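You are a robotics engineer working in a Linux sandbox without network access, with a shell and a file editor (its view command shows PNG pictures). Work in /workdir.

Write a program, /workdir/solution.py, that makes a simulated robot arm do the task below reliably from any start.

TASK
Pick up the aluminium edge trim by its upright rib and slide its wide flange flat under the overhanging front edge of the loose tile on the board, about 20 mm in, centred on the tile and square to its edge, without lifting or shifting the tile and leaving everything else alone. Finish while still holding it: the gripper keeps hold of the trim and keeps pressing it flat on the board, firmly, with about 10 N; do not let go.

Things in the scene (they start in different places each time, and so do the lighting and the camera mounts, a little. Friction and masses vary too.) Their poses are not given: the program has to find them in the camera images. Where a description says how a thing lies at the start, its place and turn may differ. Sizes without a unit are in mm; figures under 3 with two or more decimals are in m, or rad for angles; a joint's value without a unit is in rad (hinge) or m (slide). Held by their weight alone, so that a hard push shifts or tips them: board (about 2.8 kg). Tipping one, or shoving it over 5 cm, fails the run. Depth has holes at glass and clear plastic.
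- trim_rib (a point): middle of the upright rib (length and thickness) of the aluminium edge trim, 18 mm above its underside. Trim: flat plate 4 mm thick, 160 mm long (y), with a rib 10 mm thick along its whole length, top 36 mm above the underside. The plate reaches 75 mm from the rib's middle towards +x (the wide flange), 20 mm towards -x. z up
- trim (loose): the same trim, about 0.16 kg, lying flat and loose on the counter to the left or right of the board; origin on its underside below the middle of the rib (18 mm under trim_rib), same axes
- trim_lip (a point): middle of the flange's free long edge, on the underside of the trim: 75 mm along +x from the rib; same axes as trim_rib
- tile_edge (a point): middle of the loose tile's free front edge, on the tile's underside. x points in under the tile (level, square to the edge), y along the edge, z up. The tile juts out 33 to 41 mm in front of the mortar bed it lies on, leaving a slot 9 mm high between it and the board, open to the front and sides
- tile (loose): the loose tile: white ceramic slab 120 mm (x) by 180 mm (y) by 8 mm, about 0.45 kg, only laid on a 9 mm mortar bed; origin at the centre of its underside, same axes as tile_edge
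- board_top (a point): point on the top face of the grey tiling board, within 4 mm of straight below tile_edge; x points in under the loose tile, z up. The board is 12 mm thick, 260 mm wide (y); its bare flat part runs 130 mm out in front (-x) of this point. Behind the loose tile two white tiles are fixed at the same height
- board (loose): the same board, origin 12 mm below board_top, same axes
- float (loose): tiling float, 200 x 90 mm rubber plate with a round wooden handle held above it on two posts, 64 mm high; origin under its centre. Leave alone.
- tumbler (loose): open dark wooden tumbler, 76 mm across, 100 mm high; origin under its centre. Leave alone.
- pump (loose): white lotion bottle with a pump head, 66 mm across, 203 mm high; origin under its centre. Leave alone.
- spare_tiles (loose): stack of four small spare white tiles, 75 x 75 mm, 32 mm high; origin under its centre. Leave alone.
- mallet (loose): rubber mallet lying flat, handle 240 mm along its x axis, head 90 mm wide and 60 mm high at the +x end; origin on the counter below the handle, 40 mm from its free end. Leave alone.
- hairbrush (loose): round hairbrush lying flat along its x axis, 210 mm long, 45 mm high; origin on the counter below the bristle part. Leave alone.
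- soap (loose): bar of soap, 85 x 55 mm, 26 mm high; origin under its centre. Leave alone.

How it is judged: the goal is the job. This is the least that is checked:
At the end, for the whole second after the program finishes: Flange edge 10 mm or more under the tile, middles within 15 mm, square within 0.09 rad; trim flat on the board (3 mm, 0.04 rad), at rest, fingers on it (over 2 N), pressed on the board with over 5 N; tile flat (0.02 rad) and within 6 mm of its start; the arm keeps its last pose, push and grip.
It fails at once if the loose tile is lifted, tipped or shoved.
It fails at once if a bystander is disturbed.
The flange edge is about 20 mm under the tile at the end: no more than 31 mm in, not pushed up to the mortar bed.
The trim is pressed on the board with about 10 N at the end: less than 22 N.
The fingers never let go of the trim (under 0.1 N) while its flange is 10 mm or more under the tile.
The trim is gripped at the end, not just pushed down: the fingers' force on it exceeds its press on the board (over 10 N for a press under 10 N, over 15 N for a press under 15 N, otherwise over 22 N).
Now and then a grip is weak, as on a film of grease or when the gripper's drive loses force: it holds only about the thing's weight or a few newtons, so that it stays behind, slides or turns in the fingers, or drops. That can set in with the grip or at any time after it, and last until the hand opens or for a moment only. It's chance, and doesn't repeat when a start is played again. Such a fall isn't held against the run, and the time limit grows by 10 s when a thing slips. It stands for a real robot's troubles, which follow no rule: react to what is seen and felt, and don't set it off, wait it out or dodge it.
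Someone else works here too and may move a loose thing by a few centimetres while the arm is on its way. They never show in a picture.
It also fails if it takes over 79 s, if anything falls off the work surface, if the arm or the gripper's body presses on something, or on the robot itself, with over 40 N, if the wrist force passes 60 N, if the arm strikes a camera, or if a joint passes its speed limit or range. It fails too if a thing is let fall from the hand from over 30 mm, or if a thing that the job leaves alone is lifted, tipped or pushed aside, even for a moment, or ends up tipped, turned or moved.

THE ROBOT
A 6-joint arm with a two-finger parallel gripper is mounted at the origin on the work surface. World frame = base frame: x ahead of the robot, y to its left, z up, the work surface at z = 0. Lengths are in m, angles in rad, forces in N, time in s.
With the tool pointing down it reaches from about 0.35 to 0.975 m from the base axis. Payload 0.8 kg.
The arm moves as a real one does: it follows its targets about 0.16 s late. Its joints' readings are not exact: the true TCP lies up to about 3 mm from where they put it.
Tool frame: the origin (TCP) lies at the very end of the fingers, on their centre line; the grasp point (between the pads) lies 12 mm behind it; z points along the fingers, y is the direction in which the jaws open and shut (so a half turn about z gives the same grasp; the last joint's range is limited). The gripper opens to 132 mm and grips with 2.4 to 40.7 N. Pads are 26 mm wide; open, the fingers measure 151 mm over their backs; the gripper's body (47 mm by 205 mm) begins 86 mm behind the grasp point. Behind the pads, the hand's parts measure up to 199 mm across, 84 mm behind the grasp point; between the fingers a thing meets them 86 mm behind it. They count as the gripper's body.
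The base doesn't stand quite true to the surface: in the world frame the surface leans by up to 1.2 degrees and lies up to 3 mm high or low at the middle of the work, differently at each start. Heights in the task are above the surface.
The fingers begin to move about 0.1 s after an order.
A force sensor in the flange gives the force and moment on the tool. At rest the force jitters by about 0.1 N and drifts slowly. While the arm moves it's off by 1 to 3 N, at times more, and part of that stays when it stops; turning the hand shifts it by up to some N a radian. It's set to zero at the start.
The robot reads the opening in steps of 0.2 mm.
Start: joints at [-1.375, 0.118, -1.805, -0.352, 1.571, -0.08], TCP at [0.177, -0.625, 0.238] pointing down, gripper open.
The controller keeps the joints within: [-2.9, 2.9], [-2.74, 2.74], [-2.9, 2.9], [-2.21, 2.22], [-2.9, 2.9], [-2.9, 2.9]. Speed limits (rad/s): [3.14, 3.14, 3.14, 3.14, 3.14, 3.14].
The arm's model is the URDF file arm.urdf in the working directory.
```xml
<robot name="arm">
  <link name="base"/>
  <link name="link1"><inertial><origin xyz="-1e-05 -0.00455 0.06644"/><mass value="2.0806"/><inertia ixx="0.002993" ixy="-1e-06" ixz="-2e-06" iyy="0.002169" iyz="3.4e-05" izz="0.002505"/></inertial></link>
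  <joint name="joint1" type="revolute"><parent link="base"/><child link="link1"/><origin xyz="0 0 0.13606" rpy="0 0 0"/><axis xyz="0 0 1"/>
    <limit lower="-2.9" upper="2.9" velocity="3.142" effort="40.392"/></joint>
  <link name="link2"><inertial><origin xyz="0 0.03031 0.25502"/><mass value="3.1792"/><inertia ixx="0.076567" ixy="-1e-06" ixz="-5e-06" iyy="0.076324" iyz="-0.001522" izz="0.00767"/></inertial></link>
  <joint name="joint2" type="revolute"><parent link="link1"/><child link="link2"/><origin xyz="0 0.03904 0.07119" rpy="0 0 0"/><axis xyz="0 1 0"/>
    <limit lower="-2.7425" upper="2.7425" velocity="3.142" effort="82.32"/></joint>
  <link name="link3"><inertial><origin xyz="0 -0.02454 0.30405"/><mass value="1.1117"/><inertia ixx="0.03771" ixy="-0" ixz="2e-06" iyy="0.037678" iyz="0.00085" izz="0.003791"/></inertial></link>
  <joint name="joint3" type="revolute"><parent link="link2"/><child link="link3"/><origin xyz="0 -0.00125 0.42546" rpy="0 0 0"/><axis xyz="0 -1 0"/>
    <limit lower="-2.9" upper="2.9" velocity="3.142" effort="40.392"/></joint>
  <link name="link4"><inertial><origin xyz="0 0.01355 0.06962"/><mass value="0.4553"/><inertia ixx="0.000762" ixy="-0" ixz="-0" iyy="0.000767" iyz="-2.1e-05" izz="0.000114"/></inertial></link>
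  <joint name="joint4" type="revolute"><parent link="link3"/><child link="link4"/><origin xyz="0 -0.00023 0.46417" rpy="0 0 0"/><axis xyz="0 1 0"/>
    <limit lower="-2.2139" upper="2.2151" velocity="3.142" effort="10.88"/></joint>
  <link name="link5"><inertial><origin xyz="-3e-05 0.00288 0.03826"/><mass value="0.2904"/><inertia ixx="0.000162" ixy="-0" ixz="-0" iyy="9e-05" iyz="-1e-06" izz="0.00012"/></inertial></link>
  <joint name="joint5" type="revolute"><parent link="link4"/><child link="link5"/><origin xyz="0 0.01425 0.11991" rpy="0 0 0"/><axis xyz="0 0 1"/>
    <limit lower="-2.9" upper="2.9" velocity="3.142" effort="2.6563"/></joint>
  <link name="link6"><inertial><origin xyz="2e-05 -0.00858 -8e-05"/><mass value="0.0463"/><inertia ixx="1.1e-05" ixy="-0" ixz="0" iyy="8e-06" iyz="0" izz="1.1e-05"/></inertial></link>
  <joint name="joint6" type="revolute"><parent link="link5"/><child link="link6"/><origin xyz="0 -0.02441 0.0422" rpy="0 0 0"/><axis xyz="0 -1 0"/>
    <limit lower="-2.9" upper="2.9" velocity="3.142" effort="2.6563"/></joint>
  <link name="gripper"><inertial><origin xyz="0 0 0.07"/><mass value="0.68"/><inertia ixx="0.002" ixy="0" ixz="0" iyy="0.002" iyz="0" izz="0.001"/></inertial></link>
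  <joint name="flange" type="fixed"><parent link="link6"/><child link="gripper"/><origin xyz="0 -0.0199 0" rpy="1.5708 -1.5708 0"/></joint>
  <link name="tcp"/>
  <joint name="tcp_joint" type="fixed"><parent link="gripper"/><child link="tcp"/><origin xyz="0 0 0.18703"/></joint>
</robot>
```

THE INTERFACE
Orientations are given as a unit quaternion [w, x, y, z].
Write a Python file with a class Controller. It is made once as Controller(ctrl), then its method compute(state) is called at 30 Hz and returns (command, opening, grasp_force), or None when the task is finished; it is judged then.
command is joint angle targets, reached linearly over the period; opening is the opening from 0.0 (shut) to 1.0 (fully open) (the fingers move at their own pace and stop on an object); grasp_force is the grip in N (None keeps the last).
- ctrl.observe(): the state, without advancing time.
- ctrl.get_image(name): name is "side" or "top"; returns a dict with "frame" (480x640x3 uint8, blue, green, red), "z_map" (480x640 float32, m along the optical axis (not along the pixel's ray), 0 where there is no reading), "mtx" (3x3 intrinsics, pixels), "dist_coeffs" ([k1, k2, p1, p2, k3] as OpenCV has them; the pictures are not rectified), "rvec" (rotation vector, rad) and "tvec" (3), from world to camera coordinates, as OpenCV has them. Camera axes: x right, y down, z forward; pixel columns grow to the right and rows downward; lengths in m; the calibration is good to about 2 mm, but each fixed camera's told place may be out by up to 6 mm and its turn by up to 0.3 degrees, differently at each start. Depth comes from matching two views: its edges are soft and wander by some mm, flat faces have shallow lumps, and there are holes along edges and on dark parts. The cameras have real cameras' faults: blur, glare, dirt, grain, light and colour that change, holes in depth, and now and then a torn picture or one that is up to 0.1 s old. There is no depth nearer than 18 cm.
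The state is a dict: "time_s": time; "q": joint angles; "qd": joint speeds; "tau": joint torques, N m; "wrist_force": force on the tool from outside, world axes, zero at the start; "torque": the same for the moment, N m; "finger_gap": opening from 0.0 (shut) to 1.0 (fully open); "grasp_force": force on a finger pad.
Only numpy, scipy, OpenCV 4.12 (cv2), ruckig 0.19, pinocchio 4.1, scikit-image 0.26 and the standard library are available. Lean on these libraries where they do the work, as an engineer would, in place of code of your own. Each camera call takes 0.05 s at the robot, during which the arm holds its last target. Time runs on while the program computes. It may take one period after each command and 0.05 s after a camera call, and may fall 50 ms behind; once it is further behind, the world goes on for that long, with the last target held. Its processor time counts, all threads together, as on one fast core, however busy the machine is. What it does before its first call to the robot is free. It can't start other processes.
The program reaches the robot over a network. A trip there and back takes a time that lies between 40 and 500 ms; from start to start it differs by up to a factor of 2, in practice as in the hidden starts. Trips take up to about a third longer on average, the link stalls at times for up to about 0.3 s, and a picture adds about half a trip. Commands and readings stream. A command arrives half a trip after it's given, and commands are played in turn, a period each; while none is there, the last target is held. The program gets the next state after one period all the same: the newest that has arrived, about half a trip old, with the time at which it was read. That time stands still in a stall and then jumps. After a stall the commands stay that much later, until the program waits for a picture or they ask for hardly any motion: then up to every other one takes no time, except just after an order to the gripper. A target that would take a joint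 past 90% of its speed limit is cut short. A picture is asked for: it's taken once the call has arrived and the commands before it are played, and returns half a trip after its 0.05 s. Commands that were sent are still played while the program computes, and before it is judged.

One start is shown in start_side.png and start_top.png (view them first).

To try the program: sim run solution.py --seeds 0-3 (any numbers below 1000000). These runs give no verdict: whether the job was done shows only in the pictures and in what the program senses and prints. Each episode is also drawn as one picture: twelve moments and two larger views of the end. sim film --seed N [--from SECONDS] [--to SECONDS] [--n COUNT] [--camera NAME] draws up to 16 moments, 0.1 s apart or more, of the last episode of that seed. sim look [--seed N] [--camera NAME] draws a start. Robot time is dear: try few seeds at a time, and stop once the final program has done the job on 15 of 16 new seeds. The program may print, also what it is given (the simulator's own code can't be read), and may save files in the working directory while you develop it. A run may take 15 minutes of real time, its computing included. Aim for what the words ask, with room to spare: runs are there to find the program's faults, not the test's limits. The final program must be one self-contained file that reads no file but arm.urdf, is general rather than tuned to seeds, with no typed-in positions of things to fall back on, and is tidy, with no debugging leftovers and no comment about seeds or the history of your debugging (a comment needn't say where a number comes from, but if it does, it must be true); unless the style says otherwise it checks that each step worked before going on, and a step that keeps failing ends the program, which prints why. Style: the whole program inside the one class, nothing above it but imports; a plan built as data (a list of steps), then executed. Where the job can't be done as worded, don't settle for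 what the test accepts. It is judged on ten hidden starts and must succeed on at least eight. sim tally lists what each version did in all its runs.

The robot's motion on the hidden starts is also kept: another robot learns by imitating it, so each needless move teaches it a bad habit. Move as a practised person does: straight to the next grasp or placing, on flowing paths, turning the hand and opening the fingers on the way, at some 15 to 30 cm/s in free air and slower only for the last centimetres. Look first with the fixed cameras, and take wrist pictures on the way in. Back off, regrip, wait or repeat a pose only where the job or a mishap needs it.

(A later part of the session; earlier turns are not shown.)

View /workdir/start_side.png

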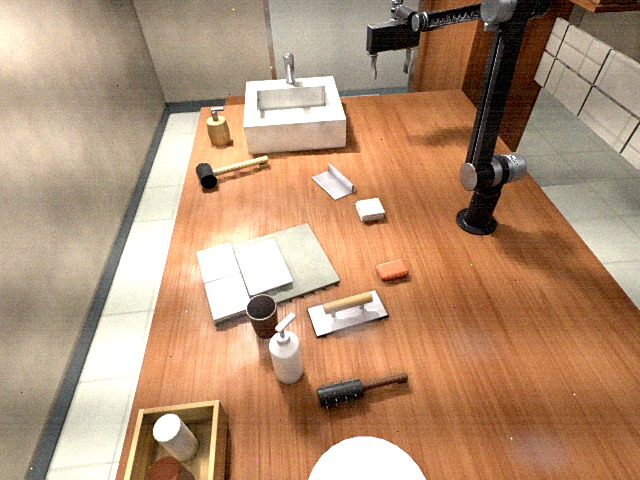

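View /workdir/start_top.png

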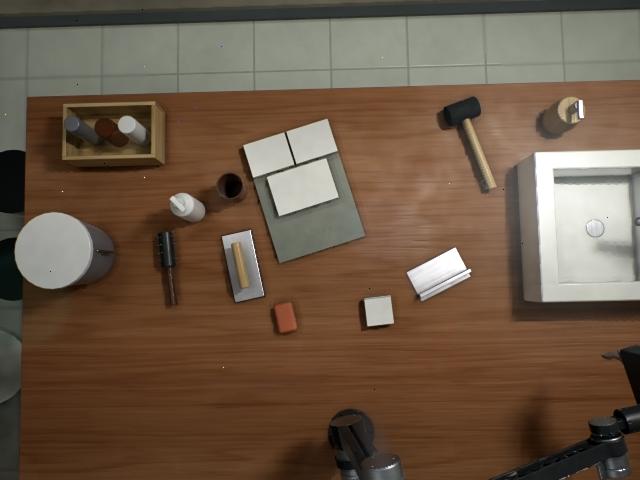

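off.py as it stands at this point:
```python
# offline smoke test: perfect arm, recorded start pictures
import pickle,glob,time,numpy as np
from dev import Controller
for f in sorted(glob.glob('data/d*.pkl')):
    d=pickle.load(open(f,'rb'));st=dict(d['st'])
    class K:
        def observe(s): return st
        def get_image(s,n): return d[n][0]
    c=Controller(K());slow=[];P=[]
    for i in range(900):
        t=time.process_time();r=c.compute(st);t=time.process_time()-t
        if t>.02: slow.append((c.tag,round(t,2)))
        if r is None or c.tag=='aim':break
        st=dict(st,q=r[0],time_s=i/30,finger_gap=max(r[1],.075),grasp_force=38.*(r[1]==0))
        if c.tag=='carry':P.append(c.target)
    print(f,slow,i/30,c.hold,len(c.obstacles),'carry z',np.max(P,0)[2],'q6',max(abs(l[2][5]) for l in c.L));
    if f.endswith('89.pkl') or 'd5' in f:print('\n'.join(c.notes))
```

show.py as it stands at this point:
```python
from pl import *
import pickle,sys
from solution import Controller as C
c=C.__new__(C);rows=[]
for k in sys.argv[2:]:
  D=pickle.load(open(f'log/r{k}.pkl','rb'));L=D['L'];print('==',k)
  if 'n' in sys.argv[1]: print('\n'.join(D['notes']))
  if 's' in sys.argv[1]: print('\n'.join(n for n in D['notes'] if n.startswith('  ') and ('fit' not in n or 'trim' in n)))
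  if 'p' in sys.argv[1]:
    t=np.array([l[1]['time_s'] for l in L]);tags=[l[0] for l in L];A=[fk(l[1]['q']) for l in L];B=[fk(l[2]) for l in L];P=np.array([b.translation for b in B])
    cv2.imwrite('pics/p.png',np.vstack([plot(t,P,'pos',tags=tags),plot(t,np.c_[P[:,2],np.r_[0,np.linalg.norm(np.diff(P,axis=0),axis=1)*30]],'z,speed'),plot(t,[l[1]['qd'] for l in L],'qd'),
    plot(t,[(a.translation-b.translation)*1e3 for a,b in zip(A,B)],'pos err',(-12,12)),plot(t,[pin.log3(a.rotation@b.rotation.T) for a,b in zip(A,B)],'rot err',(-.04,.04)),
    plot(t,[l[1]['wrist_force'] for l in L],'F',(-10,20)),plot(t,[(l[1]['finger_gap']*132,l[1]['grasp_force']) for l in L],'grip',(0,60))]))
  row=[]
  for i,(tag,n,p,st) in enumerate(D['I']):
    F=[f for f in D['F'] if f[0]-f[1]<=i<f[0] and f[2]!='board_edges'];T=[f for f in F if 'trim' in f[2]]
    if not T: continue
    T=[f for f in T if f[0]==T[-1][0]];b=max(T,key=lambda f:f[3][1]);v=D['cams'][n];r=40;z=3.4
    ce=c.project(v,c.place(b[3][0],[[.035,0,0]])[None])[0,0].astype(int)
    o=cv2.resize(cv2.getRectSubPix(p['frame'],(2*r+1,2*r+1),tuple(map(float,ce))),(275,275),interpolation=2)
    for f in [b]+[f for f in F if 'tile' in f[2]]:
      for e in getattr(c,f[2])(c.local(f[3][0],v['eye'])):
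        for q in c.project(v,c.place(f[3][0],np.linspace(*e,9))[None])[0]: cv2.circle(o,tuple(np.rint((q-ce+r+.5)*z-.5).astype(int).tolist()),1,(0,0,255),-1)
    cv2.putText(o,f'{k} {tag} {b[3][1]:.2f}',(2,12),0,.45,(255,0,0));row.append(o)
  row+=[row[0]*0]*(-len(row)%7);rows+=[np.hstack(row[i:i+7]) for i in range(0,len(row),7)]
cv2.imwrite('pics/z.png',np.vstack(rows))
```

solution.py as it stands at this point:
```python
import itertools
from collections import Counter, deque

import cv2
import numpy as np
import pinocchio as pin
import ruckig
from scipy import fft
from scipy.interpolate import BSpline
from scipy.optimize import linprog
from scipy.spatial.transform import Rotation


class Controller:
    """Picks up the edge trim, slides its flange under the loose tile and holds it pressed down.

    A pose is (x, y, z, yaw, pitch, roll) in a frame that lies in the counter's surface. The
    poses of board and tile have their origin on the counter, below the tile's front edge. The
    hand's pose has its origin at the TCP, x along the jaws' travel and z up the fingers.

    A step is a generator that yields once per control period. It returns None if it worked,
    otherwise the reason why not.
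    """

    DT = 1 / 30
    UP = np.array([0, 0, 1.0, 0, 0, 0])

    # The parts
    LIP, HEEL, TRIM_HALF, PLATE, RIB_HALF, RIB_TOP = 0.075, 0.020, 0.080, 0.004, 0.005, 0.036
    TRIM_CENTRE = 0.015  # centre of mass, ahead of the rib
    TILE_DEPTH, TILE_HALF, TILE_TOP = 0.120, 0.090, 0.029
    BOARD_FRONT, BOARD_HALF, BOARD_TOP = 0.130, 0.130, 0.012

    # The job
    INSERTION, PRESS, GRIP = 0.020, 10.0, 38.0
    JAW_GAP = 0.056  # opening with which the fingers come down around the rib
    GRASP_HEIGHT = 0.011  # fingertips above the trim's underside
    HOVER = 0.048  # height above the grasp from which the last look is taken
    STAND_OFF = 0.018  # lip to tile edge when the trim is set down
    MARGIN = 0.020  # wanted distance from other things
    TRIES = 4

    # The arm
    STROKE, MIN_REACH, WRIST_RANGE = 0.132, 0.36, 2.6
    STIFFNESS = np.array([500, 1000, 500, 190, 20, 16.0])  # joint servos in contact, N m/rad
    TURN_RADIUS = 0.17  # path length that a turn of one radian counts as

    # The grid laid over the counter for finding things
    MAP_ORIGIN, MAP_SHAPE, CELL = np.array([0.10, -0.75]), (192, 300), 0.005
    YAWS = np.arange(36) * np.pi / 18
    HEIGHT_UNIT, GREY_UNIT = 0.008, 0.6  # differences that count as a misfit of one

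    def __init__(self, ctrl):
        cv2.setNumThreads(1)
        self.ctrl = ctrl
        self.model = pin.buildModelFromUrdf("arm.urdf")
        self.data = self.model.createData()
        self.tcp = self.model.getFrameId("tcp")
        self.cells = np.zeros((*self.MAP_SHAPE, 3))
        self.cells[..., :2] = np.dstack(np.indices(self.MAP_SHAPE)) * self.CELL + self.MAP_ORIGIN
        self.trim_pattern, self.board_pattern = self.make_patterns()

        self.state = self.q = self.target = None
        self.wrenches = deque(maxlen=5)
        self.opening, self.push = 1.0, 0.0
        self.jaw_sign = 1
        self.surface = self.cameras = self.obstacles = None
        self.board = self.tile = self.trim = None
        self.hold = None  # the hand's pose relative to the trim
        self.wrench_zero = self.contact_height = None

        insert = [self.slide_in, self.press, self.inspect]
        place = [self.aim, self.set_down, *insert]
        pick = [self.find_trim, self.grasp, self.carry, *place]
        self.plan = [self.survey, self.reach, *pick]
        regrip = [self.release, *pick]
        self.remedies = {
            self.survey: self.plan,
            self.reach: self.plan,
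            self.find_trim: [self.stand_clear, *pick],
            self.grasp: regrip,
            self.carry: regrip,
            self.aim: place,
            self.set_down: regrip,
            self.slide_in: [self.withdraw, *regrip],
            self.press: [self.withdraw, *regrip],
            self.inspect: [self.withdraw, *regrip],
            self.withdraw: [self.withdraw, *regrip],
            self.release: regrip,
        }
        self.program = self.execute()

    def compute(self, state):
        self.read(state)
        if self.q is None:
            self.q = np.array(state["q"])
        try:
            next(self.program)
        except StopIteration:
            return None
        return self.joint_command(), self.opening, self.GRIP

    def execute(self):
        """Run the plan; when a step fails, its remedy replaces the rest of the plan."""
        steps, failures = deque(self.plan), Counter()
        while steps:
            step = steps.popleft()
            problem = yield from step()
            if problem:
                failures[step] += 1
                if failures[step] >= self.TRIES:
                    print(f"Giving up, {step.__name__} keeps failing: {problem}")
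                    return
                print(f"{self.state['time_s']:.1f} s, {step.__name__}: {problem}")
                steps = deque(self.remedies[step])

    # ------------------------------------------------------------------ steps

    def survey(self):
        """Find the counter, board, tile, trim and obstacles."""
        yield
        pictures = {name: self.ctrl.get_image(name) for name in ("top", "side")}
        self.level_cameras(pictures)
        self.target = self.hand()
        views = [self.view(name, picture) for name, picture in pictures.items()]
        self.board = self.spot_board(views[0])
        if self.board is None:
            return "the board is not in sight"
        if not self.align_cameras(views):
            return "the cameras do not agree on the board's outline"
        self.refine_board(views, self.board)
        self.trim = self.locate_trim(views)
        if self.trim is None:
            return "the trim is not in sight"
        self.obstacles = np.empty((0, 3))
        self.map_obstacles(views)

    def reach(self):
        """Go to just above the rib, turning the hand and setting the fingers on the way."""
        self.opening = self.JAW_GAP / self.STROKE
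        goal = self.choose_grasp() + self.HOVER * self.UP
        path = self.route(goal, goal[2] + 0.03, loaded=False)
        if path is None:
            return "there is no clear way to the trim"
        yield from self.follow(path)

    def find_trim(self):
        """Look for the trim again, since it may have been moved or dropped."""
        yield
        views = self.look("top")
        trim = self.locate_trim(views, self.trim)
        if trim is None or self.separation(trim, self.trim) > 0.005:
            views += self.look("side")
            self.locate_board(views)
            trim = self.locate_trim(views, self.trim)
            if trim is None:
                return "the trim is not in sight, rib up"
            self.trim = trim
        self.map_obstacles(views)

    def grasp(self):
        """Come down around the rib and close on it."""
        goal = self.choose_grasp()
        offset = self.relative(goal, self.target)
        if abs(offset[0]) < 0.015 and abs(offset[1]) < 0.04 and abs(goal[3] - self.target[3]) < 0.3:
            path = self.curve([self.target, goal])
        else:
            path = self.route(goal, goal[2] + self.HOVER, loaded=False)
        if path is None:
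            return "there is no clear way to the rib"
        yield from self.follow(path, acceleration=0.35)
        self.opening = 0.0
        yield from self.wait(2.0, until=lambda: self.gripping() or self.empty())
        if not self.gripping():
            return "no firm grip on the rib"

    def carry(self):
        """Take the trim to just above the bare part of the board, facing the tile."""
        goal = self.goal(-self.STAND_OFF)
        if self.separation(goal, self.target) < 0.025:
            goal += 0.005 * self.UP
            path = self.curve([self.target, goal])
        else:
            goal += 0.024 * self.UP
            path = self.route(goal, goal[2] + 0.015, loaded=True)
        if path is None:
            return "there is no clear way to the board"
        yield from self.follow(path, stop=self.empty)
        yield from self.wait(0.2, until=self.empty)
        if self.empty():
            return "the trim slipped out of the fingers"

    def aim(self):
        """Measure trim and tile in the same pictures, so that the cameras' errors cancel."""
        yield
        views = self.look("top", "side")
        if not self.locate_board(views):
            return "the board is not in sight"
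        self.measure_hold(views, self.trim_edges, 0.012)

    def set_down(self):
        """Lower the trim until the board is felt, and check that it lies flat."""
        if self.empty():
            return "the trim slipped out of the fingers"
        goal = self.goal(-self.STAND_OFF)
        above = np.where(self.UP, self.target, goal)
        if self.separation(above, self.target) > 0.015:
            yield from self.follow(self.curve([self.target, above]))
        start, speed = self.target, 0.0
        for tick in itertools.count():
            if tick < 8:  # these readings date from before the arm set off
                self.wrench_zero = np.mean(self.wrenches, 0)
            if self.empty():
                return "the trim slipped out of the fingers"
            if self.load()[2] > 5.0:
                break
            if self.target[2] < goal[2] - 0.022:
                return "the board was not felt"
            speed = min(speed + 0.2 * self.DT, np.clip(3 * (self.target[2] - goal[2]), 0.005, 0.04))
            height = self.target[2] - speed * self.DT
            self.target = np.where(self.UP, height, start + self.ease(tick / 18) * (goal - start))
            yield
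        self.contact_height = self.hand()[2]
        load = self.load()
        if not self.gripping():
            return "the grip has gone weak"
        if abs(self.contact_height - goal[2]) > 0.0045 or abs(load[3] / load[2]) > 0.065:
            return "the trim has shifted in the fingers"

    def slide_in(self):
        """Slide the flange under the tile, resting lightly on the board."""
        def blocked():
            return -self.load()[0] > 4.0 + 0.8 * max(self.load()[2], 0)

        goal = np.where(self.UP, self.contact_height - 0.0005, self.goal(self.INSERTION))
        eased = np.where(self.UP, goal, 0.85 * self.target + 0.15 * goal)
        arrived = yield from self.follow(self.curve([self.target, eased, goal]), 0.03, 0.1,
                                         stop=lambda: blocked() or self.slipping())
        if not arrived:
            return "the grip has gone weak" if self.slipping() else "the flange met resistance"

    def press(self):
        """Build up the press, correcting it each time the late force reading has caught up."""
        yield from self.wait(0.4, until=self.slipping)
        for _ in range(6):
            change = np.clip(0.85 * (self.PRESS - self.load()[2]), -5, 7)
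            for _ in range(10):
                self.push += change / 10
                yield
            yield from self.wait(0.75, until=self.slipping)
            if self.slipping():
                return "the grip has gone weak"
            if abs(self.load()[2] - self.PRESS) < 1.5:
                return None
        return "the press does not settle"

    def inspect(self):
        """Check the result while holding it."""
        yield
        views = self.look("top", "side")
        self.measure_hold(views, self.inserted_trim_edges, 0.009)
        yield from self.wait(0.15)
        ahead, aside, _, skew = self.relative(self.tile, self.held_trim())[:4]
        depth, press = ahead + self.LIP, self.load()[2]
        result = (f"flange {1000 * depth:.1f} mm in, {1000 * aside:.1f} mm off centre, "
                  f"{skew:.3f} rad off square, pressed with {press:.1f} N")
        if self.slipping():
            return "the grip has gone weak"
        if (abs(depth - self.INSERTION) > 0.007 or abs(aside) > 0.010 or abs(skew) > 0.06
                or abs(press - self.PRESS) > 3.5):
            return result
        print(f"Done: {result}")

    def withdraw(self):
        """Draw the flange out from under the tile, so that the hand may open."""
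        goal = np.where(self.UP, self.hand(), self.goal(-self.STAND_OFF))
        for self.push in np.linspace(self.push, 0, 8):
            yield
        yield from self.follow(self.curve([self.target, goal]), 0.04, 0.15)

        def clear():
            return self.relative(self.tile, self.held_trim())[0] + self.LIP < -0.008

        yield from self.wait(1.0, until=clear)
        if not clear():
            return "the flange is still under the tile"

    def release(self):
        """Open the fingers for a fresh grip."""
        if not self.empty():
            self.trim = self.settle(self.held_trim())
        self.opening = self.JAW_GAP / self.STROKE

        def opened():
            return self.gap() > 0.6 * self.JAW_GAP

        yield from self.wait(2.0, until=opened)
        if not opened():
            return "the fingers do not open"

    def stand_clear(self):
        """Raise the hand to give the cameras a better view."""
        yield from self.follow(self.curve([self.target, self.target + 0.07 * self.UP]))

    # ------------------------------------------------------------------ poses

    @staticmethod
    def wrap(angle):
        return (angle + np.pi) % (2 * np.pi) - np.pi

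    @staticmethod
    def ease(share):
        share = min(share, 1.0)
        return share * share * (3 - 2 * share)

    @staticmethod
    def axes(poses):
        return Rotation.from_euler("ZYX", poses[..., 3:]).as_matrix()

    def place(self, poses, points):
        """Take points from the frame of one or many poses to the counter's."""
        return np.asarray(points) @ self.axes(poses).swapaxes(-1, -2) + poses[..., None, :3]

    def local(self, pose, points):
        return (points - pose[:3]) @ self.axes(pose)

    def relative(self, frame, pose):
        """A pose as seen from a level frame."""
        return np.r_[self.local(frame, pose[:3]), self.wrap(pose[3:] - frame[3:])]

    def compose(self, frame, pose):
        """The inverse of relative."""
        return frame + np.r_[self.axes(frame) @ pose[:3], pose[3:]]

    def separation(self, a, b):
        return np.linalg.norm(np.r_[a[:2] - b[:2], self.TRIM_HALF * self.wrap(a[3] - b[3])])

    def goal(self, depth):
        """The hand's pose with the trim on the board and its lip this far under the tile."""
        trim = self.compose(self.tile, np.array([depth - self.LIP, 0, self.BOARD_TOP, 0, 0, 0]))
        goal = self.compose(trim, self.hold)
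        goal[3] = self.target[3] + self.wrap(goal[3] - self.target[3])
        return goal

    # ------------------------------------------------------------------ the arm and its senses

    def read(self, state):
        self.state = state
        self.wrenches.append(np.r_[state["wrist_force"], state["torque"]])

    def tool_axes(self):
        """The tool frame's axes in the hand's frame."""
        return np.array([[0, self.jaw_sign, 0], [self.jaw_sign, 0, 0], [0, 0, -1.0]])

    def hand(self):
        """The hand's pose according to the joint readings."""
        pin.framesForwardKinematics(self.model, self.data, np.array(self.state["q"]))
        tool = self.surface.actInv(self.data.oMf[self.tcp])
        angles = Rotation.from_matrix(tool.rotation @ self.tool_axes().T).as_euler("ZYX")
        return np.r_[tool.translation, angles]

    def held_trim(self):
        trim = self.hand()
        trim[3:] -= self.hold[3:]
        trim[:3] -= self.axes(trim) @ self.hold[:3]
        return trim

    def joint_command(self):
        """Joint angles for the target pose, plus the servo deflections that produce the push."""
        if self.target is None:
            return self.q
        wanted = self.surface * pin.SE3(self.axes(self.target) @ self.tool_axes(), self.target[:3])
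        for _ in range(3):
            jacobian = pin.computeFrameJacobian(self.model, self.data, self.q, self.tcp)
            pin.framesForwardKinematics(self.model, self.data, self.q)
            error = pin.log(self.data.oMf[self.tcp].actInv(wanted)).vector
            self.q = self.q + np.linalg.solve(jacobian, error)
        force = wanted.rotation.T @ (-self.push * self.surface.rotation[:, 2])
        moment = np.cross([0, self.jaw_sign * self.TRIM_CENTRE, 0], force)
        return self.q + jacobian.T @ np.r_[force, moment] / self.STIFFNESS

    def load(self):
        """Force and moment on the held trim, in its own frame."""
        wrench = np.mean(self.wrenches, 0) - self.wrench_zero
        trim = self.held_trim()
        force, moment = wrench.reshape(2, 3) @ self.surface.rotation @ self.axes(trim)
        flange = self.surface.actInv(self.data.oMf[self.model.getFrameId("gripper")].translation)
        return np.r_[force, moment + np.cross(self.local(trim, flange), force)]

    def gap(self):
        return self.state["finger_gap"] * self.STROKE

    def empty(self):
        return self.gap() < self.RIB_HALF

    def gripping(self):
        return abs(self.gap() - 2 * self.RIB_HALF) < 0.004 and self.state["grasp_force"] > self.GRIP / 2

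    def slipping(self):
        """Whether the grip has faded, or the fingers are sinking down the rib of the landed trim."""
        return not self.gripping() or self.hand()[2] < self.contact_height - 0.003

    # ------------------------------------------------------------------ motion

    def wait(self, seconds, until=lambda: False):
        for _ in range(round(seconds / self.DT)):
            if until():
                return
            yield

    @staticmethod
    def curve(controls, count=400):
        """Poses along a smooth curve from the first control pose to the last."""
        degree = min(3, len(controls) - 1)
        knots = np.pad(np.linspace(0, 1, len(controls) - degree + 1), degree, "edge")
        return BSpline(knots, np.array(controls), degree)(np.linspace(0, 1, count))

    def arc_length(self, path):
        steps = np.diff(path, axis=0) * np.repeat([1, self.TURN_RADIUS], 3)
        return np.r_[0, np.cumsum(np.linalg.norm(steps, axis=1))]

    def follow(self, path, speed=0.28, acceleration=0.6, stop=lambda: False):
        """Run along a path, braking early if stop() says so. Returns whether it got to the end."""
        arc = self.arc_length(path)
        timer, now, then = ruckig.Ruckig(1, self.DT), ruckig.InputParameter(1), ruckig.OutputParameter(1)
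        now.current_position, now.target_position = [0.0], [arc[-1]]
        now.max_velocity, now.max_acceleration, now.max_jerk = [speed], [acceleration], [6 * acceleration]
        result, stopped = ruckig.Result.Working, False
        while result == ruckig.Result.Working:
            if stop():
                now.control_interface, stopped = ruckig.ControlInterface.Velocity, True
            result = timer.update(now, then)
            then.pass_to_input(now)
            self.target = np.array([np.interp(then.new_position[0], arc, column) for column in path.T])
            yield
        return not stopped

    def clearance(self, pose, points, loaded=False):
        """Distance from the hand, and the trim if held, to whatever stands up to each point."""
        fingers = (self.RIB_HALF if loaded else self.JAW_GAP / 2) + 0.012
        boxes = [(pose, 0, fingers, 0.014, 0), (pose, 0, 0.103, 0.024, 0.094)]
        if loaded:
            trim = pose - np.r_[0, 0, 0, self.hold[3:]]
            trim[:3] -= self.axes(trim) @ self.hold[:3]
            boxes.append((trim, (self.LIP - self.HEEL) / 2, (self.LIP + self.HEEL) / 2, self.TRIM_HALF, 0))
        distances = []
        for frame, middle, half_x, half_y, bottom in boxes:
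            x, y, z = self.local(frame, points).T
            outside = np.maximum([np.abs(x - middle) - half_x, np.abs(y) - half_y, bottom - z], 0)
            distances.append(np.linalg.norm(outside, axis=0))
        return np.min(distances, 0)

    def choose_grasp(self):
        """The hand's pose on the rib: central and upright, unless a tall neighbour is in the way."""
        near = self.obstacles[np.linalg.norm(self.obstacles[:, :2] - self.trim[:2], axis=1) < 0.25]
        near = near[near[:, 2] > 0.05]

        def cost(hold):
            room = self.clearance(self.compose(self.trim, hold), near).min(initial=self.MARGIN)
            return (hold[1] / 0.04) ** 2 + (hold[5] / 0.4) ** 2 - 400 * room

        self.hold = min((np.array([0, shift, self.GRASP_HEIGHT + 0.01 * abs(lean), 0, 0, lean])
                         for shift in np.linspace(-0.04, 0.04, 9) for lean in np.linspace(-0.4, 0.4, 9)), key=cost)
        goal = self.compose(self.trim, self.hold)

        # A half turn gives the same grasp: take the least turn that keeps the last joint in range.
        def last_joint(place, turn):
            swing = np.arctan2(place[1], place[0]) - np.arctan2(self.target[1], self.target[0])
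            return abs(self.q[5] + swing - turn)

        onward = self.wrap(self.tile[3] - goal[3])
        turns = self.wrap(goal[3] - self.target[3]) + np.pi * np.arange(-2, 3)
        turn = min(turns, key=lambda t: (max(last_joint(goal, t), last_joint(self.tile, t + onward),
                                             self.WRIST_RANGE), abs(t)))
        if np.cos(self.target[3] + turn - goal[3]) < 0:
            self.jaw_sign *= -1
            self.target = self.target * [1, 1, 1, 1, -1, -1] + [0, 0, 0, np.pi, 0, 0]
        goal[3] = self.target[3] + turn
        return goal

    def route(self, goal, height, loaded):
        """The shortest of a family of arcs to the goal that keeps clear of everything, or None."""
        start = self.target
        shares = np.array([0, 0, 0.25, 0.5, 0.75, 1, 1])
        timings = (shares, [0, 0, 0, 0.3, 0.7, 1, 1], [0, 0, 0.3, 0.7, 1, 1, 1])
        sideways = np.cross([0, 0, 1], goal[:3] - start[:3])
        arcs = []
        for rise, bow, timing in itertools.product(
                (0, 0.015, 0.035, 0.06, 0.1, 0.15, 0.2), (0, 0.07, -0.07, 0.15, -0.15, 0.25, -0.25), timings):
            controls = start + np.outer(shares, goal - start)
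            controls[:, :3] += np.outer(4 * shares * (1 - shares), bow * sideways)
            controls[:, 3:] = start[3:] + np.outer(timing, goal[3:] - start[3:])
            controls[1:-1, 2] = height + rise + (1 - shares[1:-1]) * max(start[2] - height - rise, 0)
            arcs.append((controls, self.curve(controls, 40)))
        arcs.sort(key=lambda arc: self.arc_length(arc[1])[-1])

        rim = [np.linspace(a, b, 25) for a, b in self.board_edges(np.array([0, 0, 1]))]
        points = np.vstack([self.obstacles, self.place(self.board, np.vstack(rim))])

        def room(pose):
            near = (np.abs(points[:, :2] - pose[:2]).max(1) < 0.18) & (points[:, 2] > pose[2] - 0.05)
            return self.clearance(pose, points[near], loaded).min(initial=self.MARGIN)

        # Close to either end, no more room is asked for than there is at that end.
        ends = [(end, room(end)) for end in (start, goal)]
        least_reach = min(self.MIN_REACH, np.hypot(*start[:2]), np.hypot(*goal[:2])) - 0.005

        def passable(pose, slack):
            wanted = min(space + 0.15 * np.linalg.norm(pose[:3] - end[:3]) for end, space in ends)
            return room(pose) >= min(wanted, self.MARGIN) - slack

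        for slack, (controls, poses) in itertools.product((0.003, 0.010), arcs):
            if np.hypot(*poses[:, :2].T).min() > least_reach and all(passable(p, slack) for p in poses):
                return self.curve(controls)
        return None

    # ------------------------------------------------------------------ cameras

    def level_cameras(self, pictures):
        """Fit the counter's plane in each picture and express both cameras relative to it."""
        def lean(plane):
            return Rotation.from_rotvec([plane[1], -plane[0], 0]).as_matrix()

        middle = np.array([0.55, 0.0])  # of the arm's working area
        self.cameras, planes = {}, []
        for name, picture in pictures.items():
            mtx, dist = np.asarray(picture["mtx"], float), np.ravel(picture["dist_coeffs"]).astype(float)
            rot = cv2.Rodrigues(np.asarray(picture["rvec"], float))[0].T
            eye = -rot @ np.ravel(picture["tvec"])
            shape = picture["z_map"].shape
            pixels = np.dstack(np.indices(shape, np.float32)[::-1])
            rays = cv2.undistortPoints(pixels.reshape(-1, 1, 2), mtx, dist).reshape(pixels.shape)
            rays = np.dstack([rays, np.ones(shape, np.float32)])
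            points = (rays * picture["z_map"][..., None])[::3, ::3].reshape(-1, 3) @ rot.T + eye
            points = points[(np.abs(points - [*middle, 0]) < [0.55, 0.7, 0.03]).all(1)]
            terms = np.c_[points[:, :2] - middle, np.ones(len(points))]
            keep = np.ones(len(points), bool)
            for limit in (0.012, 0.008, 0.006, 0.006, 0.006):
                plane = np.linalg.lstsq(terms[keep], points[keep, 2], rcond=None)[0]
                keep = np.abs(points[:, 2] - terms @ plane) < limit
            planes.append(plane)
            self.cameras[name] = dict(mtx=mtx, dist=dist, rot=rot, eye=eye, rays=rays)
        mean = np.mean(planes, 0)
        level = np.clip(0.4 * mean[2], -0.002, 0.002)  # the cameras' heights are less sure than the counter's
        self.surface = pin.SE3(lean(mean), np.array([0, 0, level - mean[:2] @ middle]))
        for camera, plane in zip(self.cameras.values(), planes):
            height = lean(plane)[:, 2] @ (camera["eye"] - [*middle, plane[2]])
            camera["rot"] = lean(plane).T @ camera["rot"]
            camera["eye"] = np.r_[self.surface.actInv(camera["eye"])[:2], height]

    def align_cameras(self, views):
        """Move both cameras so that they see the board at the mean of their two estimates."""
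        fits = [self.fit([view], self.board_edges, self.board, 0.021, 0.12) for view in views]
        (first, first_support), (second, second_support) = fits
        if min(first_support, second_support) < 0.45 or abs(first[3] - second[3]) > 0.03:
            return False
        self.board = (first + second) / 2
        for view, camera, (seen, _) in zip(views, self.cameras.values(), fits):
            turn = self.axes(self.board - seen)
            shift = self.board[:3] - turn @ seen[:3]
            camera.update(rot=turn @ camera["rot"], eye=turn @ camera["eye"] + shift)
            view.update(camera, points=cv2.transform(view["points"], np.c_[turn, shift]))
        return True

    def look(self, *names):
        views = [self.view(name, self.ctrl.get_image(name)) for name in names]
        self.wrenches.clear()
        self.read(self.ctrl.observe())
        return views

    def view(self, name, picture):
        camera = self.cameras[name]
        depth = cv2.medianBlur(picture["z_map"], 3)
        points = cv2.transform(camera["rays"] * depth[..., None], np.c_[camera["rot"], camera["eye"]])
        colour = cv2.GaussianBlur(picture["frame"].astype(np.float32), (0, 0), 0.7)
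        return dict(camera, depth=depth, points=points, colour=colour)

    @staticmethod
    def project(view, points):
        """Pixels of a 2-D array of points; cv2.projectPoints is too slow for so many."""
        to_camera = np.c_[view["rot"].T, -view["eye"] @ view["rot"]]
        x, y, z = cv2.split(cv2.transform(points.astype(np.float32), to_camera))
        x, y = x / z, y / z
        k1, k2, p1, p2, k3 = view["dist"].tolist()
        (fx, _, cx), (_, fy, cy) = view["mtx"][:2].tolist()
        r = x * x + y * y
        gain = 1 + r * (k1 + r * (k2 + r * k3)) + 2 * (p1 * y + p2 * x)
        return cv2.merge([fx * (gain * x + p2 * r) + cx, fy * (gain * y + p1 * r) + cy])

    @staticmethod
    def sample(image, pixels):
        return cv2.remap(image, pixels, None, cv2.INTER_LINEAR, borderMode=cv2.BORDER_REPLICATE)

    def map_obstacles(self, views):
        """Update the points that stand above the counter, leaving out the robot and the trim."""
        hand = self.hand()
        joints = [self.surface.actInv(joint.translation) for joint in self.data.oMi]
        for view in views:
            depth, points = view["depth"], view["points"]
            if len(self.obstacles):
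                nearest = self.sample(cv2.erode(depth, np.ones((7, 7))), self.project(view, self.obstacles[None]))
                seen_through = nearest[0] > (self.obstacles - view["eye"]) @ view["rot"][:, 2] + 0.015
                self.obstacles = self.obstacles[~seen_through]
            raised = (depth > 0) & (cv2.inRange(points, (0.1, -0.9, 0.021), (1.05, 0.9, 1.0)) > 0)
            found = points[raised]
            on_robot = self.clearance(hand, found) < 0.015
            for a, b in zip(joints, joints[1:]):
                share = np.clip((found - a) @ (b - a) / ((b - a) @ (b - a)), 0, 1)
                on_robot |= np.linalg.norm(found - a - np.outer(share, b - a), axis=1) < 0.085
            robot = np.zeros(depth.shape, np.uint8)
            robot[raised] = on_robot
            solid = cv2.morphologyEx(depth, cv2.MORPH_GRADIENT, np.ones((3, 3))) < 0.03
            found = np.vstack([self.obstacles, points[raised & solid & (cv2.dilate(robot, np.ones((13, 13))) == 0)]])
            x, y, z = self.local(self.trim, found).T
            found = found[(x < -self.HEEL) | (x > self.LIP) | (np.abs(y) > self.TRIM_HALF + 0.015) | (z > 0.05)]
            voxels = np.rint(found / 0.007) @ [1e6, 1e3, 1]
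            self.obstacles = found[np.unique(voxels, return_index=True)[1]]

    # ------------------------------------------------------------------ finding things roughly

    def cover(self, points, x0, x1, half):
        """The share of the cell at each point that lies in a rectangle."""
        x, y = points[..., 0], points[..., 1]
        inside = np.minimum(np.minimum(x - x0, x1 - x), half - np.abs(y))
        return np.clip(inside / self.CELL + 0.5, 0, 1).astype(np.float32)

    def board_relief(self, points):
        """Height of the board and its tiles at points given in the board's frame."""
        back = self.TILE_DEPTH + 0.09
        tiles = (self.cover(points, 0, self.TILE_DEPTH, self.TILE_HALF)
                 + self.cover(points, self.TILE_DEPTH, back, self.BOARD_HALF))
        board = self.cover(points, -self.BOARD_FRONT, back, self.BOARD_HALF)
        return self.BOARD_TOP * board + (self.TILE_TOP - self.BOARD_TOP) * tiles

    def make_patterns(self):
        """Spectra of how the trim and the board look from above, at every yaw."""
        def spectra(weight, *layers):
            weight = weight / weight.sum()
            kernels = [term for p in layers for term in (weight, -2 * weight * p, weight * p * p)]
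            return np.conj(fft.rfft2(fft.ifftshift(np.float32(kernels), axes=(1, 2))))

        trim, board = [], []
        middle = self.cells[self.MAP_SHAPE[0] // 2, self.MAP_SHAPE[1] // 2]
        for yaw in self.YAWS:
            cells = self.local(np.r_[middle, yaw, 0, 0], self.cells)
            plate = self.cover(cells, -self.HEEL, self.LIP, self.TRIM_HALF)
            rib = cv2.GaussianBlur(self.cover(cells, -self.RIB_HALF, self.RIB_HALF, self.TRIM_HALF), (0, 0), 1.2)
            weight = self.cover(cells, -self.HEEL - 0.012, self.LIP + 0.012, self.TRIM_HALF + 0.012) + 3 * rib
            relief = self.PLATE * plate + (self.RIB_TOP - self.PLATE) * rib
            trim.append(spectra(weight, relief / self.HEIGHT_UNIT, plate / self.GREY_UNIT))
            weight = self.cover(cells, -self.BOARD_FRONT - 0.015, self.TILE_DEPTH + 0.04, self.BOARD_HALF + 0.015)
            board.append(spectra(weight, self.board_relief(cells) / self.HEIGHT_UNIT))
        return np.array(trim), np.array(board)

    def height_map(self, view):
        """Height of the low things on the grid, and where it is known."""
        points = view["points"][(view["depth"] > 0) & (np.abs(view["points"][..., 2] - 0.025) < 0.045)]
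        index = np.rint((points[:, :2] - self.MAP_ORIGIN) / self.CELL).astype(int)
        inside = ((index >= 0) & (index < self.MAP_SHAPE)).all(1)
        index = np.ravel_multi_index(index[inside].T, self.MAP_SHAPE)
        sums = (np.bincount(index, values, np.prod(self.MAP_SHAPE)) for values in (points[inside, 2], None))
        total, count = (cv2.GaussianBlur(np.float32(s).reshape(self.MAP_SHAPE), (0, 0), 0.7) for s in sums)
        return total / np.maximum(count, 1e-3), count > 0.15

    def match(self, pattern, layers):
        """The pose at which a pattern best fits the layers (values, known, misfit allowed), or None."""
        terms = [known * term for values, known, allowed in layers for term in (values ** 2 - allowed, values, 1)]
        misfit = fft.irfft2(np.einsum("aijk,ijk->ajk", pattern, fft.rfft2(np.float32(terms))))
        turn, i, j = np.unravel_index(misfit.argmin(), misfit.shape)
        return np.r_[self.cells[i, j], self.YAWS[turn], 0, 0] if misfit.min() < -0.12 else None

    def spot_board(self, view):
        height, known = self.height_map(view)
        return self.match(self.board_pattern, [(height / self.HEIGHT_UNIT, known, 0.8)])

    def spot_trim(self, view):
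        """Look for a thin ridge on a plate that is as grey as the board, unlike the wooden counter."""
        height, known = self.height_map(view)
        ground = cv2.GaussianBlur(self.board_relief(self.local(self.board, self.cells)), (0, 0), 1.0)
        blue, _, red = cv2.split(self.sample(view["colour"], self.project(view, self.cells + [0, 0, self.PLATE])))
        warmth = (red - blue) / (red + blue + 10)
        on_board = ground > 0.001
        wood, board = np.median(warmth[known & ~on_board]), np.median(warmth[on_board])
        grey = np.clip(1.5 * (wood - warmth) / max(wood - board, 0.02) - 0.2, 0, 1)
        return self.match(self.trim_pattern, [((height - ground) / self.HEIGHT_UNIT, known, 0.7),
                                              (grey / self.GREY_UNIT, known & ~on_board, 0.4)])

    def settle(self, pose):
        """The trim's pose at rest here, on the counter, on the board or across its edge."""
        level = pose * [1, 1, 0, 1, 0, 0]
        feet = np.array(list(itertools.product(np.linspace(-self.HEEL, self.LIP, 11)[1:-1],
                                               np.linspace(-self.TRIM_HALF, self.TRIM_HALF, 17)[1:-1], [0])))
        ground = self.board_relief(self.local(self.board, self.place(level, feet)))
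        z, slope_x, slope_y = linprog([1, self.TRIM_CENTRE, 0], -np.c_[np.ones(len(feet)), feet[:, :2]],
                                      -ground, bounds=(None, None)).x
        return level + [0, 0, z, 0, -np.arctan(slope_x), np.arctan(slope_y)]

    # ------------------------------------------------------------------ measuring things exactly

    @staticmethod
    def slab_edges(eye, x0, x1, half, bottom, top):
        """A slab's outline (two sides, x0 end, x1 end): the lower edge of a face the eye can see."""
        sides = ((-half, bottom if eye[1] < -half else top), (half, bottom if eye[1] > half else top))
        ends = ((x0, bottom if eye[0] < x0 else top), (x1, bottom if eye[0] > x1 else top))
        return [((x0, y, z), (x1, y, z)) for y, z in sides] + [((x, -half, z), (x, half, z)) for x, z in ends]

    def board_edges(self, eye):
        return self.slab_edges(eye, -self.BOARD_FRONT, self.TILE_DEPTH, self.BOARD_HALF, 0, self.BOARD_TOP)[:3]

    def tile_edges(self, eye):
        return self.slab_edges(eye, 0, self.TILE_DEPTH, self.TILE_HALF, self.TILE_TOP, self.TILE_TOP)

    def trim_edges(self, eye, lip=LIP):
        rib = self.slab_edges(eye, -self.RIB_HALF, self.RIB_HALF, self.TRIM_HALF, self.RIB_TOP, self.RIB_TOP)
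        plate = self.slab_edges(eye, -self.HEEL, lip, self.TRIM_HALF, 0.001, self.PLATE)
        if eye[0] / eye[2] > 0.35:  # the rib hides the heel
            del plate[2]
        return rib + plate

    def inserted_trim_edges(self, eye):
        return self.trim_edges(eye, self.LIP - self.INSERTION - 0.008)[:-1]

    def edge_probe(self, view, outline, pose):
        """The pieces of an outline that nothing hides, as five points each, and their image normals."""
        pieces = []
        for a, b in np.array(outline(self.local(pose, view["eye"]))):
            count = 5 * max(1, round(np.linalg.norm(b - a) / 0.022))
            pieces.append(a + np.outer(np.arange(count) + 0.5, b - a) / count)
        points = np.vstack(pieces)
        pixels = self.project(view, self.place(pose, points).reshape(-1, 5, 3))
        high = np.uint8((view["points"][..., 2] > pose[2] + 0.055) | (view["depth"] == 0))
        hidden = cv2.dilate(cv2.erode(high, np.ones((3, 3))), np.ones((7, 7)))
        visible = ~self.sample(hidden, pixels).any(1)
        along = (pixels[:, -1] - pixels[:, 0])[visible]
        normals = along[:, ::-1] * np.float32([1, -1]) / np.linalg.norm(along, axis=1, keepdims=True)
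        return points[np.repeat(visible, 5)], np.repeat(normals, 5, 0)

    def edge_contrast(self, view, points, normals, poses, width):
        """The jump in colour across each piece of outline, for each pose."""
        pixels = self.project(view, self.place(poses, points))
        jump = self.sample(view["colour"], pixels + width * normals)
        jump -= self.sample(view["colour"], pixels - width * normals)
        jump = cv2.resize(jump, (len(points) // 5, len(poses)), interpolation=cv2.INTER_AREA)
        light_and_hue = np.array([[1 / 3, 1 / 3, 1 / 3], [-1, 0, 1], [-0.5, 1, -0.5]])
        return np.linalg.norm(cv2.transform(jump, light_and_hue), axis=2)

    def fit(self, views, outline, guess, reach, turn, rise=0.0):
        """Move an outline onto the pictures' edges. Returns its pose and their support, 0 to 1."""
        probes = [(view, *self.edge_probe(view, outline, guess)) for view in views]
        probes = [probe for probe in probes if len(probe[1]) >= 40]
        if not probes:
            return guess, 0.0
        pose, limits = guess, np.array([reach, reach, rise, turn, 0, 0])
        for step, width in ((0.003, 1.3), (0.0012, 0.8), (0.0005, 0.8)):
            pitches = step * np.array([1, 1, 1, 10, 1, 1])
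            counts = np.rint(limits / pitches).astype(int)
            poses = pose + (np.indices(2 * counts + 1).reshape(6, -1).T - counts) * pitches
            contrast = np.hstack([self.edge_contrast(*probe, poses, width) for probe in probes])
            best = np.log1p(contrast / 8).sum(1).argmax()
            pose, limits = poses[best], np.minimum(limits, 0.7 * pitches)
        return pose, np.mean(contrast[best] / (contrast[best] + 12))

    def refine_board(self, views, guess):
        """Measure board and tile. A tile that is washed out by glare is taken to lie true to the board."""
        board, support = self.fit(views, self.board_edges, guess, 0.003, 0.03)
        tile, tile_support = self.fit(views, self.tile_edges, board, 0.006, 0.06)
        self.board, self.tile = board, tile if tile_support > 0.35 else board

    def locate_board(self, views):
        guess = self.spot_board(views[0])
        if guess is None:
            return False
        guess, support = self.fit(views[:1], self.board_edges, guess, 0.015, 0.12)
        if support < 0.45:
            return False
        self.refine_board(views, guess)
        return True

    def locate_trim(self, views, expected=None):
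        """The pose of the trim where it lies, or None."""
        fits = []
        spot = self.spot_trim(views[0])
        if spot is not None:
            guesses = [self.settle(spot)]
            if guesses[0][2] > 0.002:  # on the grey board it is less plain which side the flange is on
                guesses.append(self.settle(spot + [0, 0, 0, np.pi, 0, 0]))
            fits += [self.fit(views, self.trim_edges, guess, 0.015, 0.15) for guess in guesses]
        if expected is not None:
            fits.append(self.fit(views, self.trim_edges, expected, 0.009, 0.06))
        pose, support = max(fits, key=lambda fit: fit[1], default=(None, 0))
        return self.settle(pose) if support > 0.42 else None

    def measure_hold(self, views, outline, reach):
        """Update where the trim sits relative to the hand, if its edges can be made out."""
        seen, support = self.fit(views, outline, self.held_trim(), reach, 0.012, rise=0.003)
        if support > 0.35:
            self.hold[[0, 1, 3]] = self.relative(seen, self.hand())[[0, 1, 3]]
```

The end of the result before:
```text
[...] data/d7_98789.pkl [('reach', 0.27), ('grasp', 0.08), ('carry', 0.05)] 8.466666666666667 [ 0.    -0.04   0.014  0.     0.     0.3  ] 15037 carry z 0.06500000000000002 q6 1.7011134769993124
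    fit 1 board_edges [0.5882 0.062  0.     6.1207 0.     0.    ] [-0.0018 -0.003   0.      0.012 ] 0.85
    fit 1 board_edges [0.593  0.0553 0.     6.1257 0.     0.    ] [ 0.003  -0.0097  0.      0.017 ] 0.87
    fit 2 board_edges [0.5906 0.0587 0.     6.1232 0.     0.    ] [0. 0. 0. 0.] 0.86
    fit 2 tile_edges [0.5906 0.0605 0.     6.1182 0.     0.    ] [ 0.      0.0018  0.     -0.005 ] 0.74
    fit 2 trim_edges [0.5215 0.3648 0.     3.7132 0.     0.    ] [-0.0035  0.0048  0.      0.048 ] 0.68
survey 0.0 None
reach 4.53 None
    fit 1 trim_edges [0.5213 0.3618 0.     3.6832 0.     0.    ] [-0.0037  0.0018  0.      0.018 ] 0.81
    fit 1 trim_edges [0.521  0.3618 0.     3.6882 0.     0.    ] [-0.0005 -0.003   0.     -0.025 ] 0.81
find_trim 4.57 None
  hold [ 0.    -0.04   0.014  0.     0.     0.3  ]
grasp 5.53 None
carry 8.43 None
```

```bash
cd /workdir; cat > ed.py <<'E'
def sub(*pairs):
    s=open('solution.py').read()
    for a,b in zip(pairs[::2],pairs[1::2]):
        if isinstance(a,tuple):
            i=s.index(a[0]);j=s.index(a[1],i);s=s[:i]+b+s[j:]
        else:
            assert s.count(a)==1,(s.count(a),a);s=s.replace(a,b)
    open('solution.py','w').write(s);open('dev.py','w').write(s+open('devtail.py').read())
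E
python3 - <<'E'
from ed import sub
sub(('        self.board = self.spot_board(views[0])','        self.obstacles = np.empty'),'''        if not self.locate_board(views[:1]):
            return "the board is not in sight"
        self.trim = self.locate_trim(views[:1])
        if self.trim is None:
            return "the trim is not in sight"
        if not self.align_cameras(views):
            return "the side camera does not confirm what the top camera sees"
''',
('    def align_cameras','    def look'),'''    def align_cameras(self, views):
        """Move both cameras, and what the top one has found, so that they meet halfway."""
        from_top = self.board
        from_side, support = self.fit(views[1:], self.scene_edges, from_top, 0.024, 0.012)
        if support < 0.3:
            return False
        self.board = (from_top + from_side) / 2
        self.tile, self.trim = (self.compose(self.board, self.relative(from_top, pose))
                                for pose in (self.tile, self.trim))
        for view, camera, seen in zip(views, self.cameras.values(), (from_top, from_side)):
            turn = self.axes(self.board - seen)
            shift = self.board[:3] - turn @ seen[:3]
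            camera.update(rot=turn @ camera["rot"], eye=turn @ camera["eye"] + shift)
            view.update(camera, points=cv2.transform(view["points"], np.c_[turn, shift]))
        return True

''',
'    def edge_probe','''    def scene_edges(self, eye):
        """Board, tile and trim together, in the board's frame."""
        edges = self.board_edges(eye)
        for pose, outline in ((self.tile, self.tile_edges), (self.trim, self.trim_edges)):
            pose = self.relative(self.board, pose)
            edges += [self.place(pose, edge) for edge in outline(self.local(pose, eye))]
        return edges

    def edge_probe''',
('    def refine_board','    def locate_trim'),'''    def locate_board(self, views):
        """Measure board and tile. A tile that is washed out by glare is taken to lie true to the board."""
        guess = self.spot_board(views[0])
        if guess is None:
            return False
        board, support = self.fit(views[:1], self.board_edges, guess, 0.018, 0.12)
        if support < 0.45:
            return False
        tile, support = self.fit(views, self.tile_edges, board, 0.009, 0.06)
        self.board, self.tile = board, tile if support > 0.35 else board
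        return True

''')
E
OMP_NUM_THREADS=1 python3 off.py | grep -E "data|scene"; sim run dev.py --seeds 0-3
```

```text
data/d0_56019.pkl [('reach', 0.33), ('grasp', 0.09), ('carry', 0.04)] 5.933333333333334 [0.    0.    0.011 0.    0.    0.   ] 15436 carry z 0.062000000000000006 q6 1.4321835689318587
data/d1_49457.pkl [('reach', 0.3), ('grasp', 0.08), ('carry', 0.04)] 5.433333333333334 [0.    0.    0.011 0.    0.    0.   ] 14629 carry z 0.06200000000000001 q6 1.5502561846451546
data/d2_37041.pkl [('reach', 0.33), ('grasp', 0.09), ('carry', 0.13)] 6.733333333333333 [0.    0.    0.011 0.    0.    0.   ] 15471 carry z 0.07700000000000001 q6 1.1944762442753099
data/d3_8218.pkl [('reach', 0.39), ('grasp', 0.08), ('carry', 0.09)] 9.2 [0.    0.    0.011 0.    0.    0.   ] 15110 carry z 0.062000000000000006 q6 1.0229737263416732
data/d4_32855.pkl [('reach', 0.43), ('grasp', 0.08), ('carry', 0.04)] 7.833333333333333 [0.    0.    0.011 0.    0.    0.   ] 14668 carry z 0.062000000000000006 q6 1.4404151240000735
data/d5_69349.pkl [('reach', 0.64), ('grasp', 0.08), ('carry', 0.04)] 7.333333333333333 [0.    0.    0.011 0.    0.    0.   ] 15631 carry z 0.062000000000000006 q6 1.274289487330442
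    fit 1 scene_edges [0.6125 0.1318 0.     6.1627 0.     0.    ] [-0.0005 -0.0047  0.      0.012 ] 0.67
data/d6_10724.pkl [('reach', 0.31), ('grasp', 0.08), ('carry', 0.04)] 5.766666666666667 [0.    0.    0.011 0.    0.    0.   ] 15105 carry z 0.06200000000000001 q6 1.6977389697962046
data/d7_98789.pkl [('reach', 0.23), ('grasp', 0.08), ('carry', 0.04)] 8.5 [ 0.    -0.04   0.014  0.     0.     0.3  ] 14735 carry z 0.06500000000000002 q6 1.7308235614117313
    fit 1 scene_edges [0.5947 0.0613 0.     6.1207 0.     0.    ] [ 0.0065 -0.0007  0.      0.    ] 0.75
seed 0: ran (15.12 s, 0.66 s of it while the program computed)
  peaks (forces smoothed over 0.04 s; joint_speed as a share of its limit): {'wrist_N': 3.57, 'joint_speed': 0.35}
  printed:
    10.5 s, aim: the board is not in sight
    11.4 s, aim: the board is not in sight
    12.6 s, aim: the board is not in sight
    Giving up, aim keeps failing: the board is not in sight
    log 87999776
seed 1: ran (19.56 s, 0.71 s of it while the program computed)
  peaks (forces smoothed over 0.04 s; joint_speed as a share of its limit): {'wrist_N': 4.14, 'joint_speed': 0.24}
  printed:
    14.1 s, aim: the board is not in sight
    15.5 s, aim: the board is not in sight
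    16.7 s, aim: the board is not in sight
    Giving up, aim keeps failing: the board is not in sight
    log 88003375
seed 2: ran (13.51 s, 0.78 s of it while the program computed)
  peaks (forces smoothed over 0.04 s; joint_speed as a share of its limit): {'wrist_N': 3.29, 'joint_speed': 0.17}; upsets: ['trim was moved 19 mm at 2.8 s']
  printed:
    9.6 s, aim: the board is not in sight
    10.4 s, aim: the board is not in sight
    11.2 s, aim: the board is not in sight
    Giving up, aim keeps failing: the board is not in sight
    log 88000130
seed 3: ran (13.62 s, 0.82 s of it while the program computed)
  peaks (forces smoothed over 0.04 s; joint_speed as a share of its limit): {'wrist_N': 3.16, 'joint_speed': 0.35}; upsets: ['trim was moved 25 mm at 2.7 s']
  printed:
    9.4 s, aim: the board is not in sight
    10.3 s, aim: the board is not in sight
    11.3 s, aim: the board is not in sight
    Giving up, aim keeps failing: the board is not in sight
    log 87998840
seed 0 drawn, picture: /workdir/pics/film_15_0.png
seed 1 drawn, picture: /workdir/pics/film_15_1.png
seed 2 drawn, picture: /workdir/pics/film_15_2.png
seed 3 drawn, picture: /workdir/pics/film_15_3.png
4 run
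```

```bash
cd /workdir; python3 - <<'E'
from ed import sub
sub('''        height, known = self.height_map(view)
        return self.match(self.board''','''        """Look for the stepped shape of board and tiles, except where the held trim hides it."""
        height, known = self.height_map(view)
        if self.opening == 0:
            cells = self.local(self.held_trim(), self.cells)
            known &= self.cover(cells, -self.HEEL - 0.02, self.LIP + 0.015, self.TRIM_HALF + 0.02) == 0
        return self.match(self.board''')
E
cat > rep.py <<'E'
# replay recorded states and pictures through the current program
import pickle,sys,numpy as np
from dev import Controller
for k in sys.argv[1:]:
    D=pickle.load(open(f'log/r{k}.pkl','rb'));I=list(D['I'])
    class K:
        def observe(s): return s.st
        def get_image(s,n):
            while I[0][1]!=n: I.pop(0)
            _,_,p,s.st=I.pop(0);return p
    c=Controller(K());m=c.match
    try:
        for l in D['L']:
            if c.compute(l[1]) is None: break
    except IndexError: pass
    print(k);print('\n'.join(c.notes))
E
python3 rep.py 87999776 88003375 88000130 87998840 | grep -A6 -E "^carry"; sim run dev.py --seeds 0-3
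```

```text
carry 9.31 None
  hold [0.    0.    0.011 0.    0.    0.   ]
aim 10.46 the board is not in sight
    fit 1 board_edges [0.5628 0.0695 0.     5.9941 0.     0.    ] [-0.0072 -0.0005  0.      0.06  ] 0.76
    fit 2 tile_edges [0.5635 0.07   0.     5.9941 0.     0.    ] [0.0007 0.0005 0.     0.    ] 0.84
    fit 2 trim_edges [ 0.4761  0.1024  0.0377 -0.2915  0.      0.    ] [0.0018 0.0065 0.0017 0.    ] 0.76
  hold [ 0.0001 -0.0067  0.011   0.      0.      0.    ]
--
carry 12.83 None
    fit 1 board_edges [ 0.5392 -0.0503  0.      0.2661  0.      0.    ] [ 0.0042  0.0097  0.     -0.083 ] 0.76
    fit 2 tile_edges [ 0.5374 -0.0508  0.      0.2711  0.      0.    ] [-0.0018 -0.0005  0.      0.005 ] 0.89
    fit 2 trim_edges [ 0.4438 -0.0663  0.0346  0.2631 -0.      0.0002] [-0.0035  0.0095 -0.0013 -0.005 ] 0.78
  hold [ 0.0009 -0.0101  0.011   0.005   0.      0.    ]
aim 14.12 None
9.6 s, aim: the board is not in sight
--
carry 8.77 None
  hold [0.    0.    0.011 0.    0.    0.   ]
aim 9.59 the board is not in sight
    fit 1 board_edges [ 0.6573 -0.026   0.      6.0417  0.      0.    ] [ 0.0023  0.009   0.     -0.067 ] 0.8
    fit 2 tile_edges [ 0.6555 -0.0253  0.      6.0417  0.      0.    ] [-0.0018  0.0007  0.      0.    ] 0.72
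    fit 2 trim_edges [ 0.5718 -0.0007  0.0367 -0.2397  0.0001 -0.    ] [0.006  0.0018 0.0007 0.007 ] 0.68
  hold [-0.0054 -0.0032  0.011  -0.007   0.      0.    ]
--
carry 8.51 None
    fit 1 board_edges [ 0.635  -0.0753  0.      0.048   0.      0.    ] [ 0.     -0.0053  0.      0.048 ] 0.81
    fit 2 tile_edges [ 0.6332 -0.0748  0.      0.048   0.      0.    ] [-0.0018  0.0005  0.      0.    ] 0.87
    fit 2 trim_edges [ 0.5404 -0.0791  0.0358  0.0329  0.0001 -0.0003] [ 0.0007 -0.0007 -0.0002 -0.01  ] 0.67
  hold [-0.0007  0.0007  0.011   0.01    0.      0.    ]
aim 9.37 None
seed 0: ran (18.73 s, 0.56 s of it while the program computed)
  peaks (forces smoothed over 0.04 s; joint_speed as a share of its limit): {'wrist_N': 13.95, 'joint_speed': 0.35}
  printed:
    Done: flange 19.5 mm in, 0.7 mm off centre, -0.005 rad off square, pressed with 11.2 N
    log 88173217
seed 1: ran (22.67 s, 0.58 s of it while the program computed)
  peaks (forces smoothed over 0.04 s; joint_speed as a share of its limit): {'wrist_N': 12.69, 'joint_speed': 0.24}
  printed:
    Done: flange 17.7 mm in, -3.3 mm off centre, -0.016 rad off square, pressed with 9.9 N
    log 88175044
seed 2: ran (18.42 s, 0.74 s of it while the program computed)
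  peaks (forces smoothed over 0.04 s; joint_speed as a share of its limit): {'wrist_N': 13.03, 'joint_speed': 0.17}; upsets: ['trim was moved 19 mm at 2.7 s']
  printed:
    9.5 s, aim: the board is not in sight
    Done: flange 19.1 mm in, 0.9 mm off centre, -0.002 rad off square, pressed with 10.5 N
    log 88174406
seed 3: ran (17.4 s, 0.76 s of it while the program computed)
  peaks (forces smoothed over 0.04 s; joint_speed as a share of its limit): {'wrist_N': 13.61, 'joint_speed': 0.35}; upsets: ['trim was moved 25 mm at 2.6 s']
  printed:
    Done: flange 19.2 mm in, -1.5 mm off centre, 0.017 rad off square, pressed with 10.7 N
    log 88172960
seed 0 drawn, picture: /workdir/pics/film_19_0.png
seed 1 drawn, picture: /workdir/pics/film_19_1.png
seed 2 drawn, picture: /workdir/pics/film_19_2.png
seed 3 drawn, picture: /workdir/pics/film_19_3.png
4 run
```

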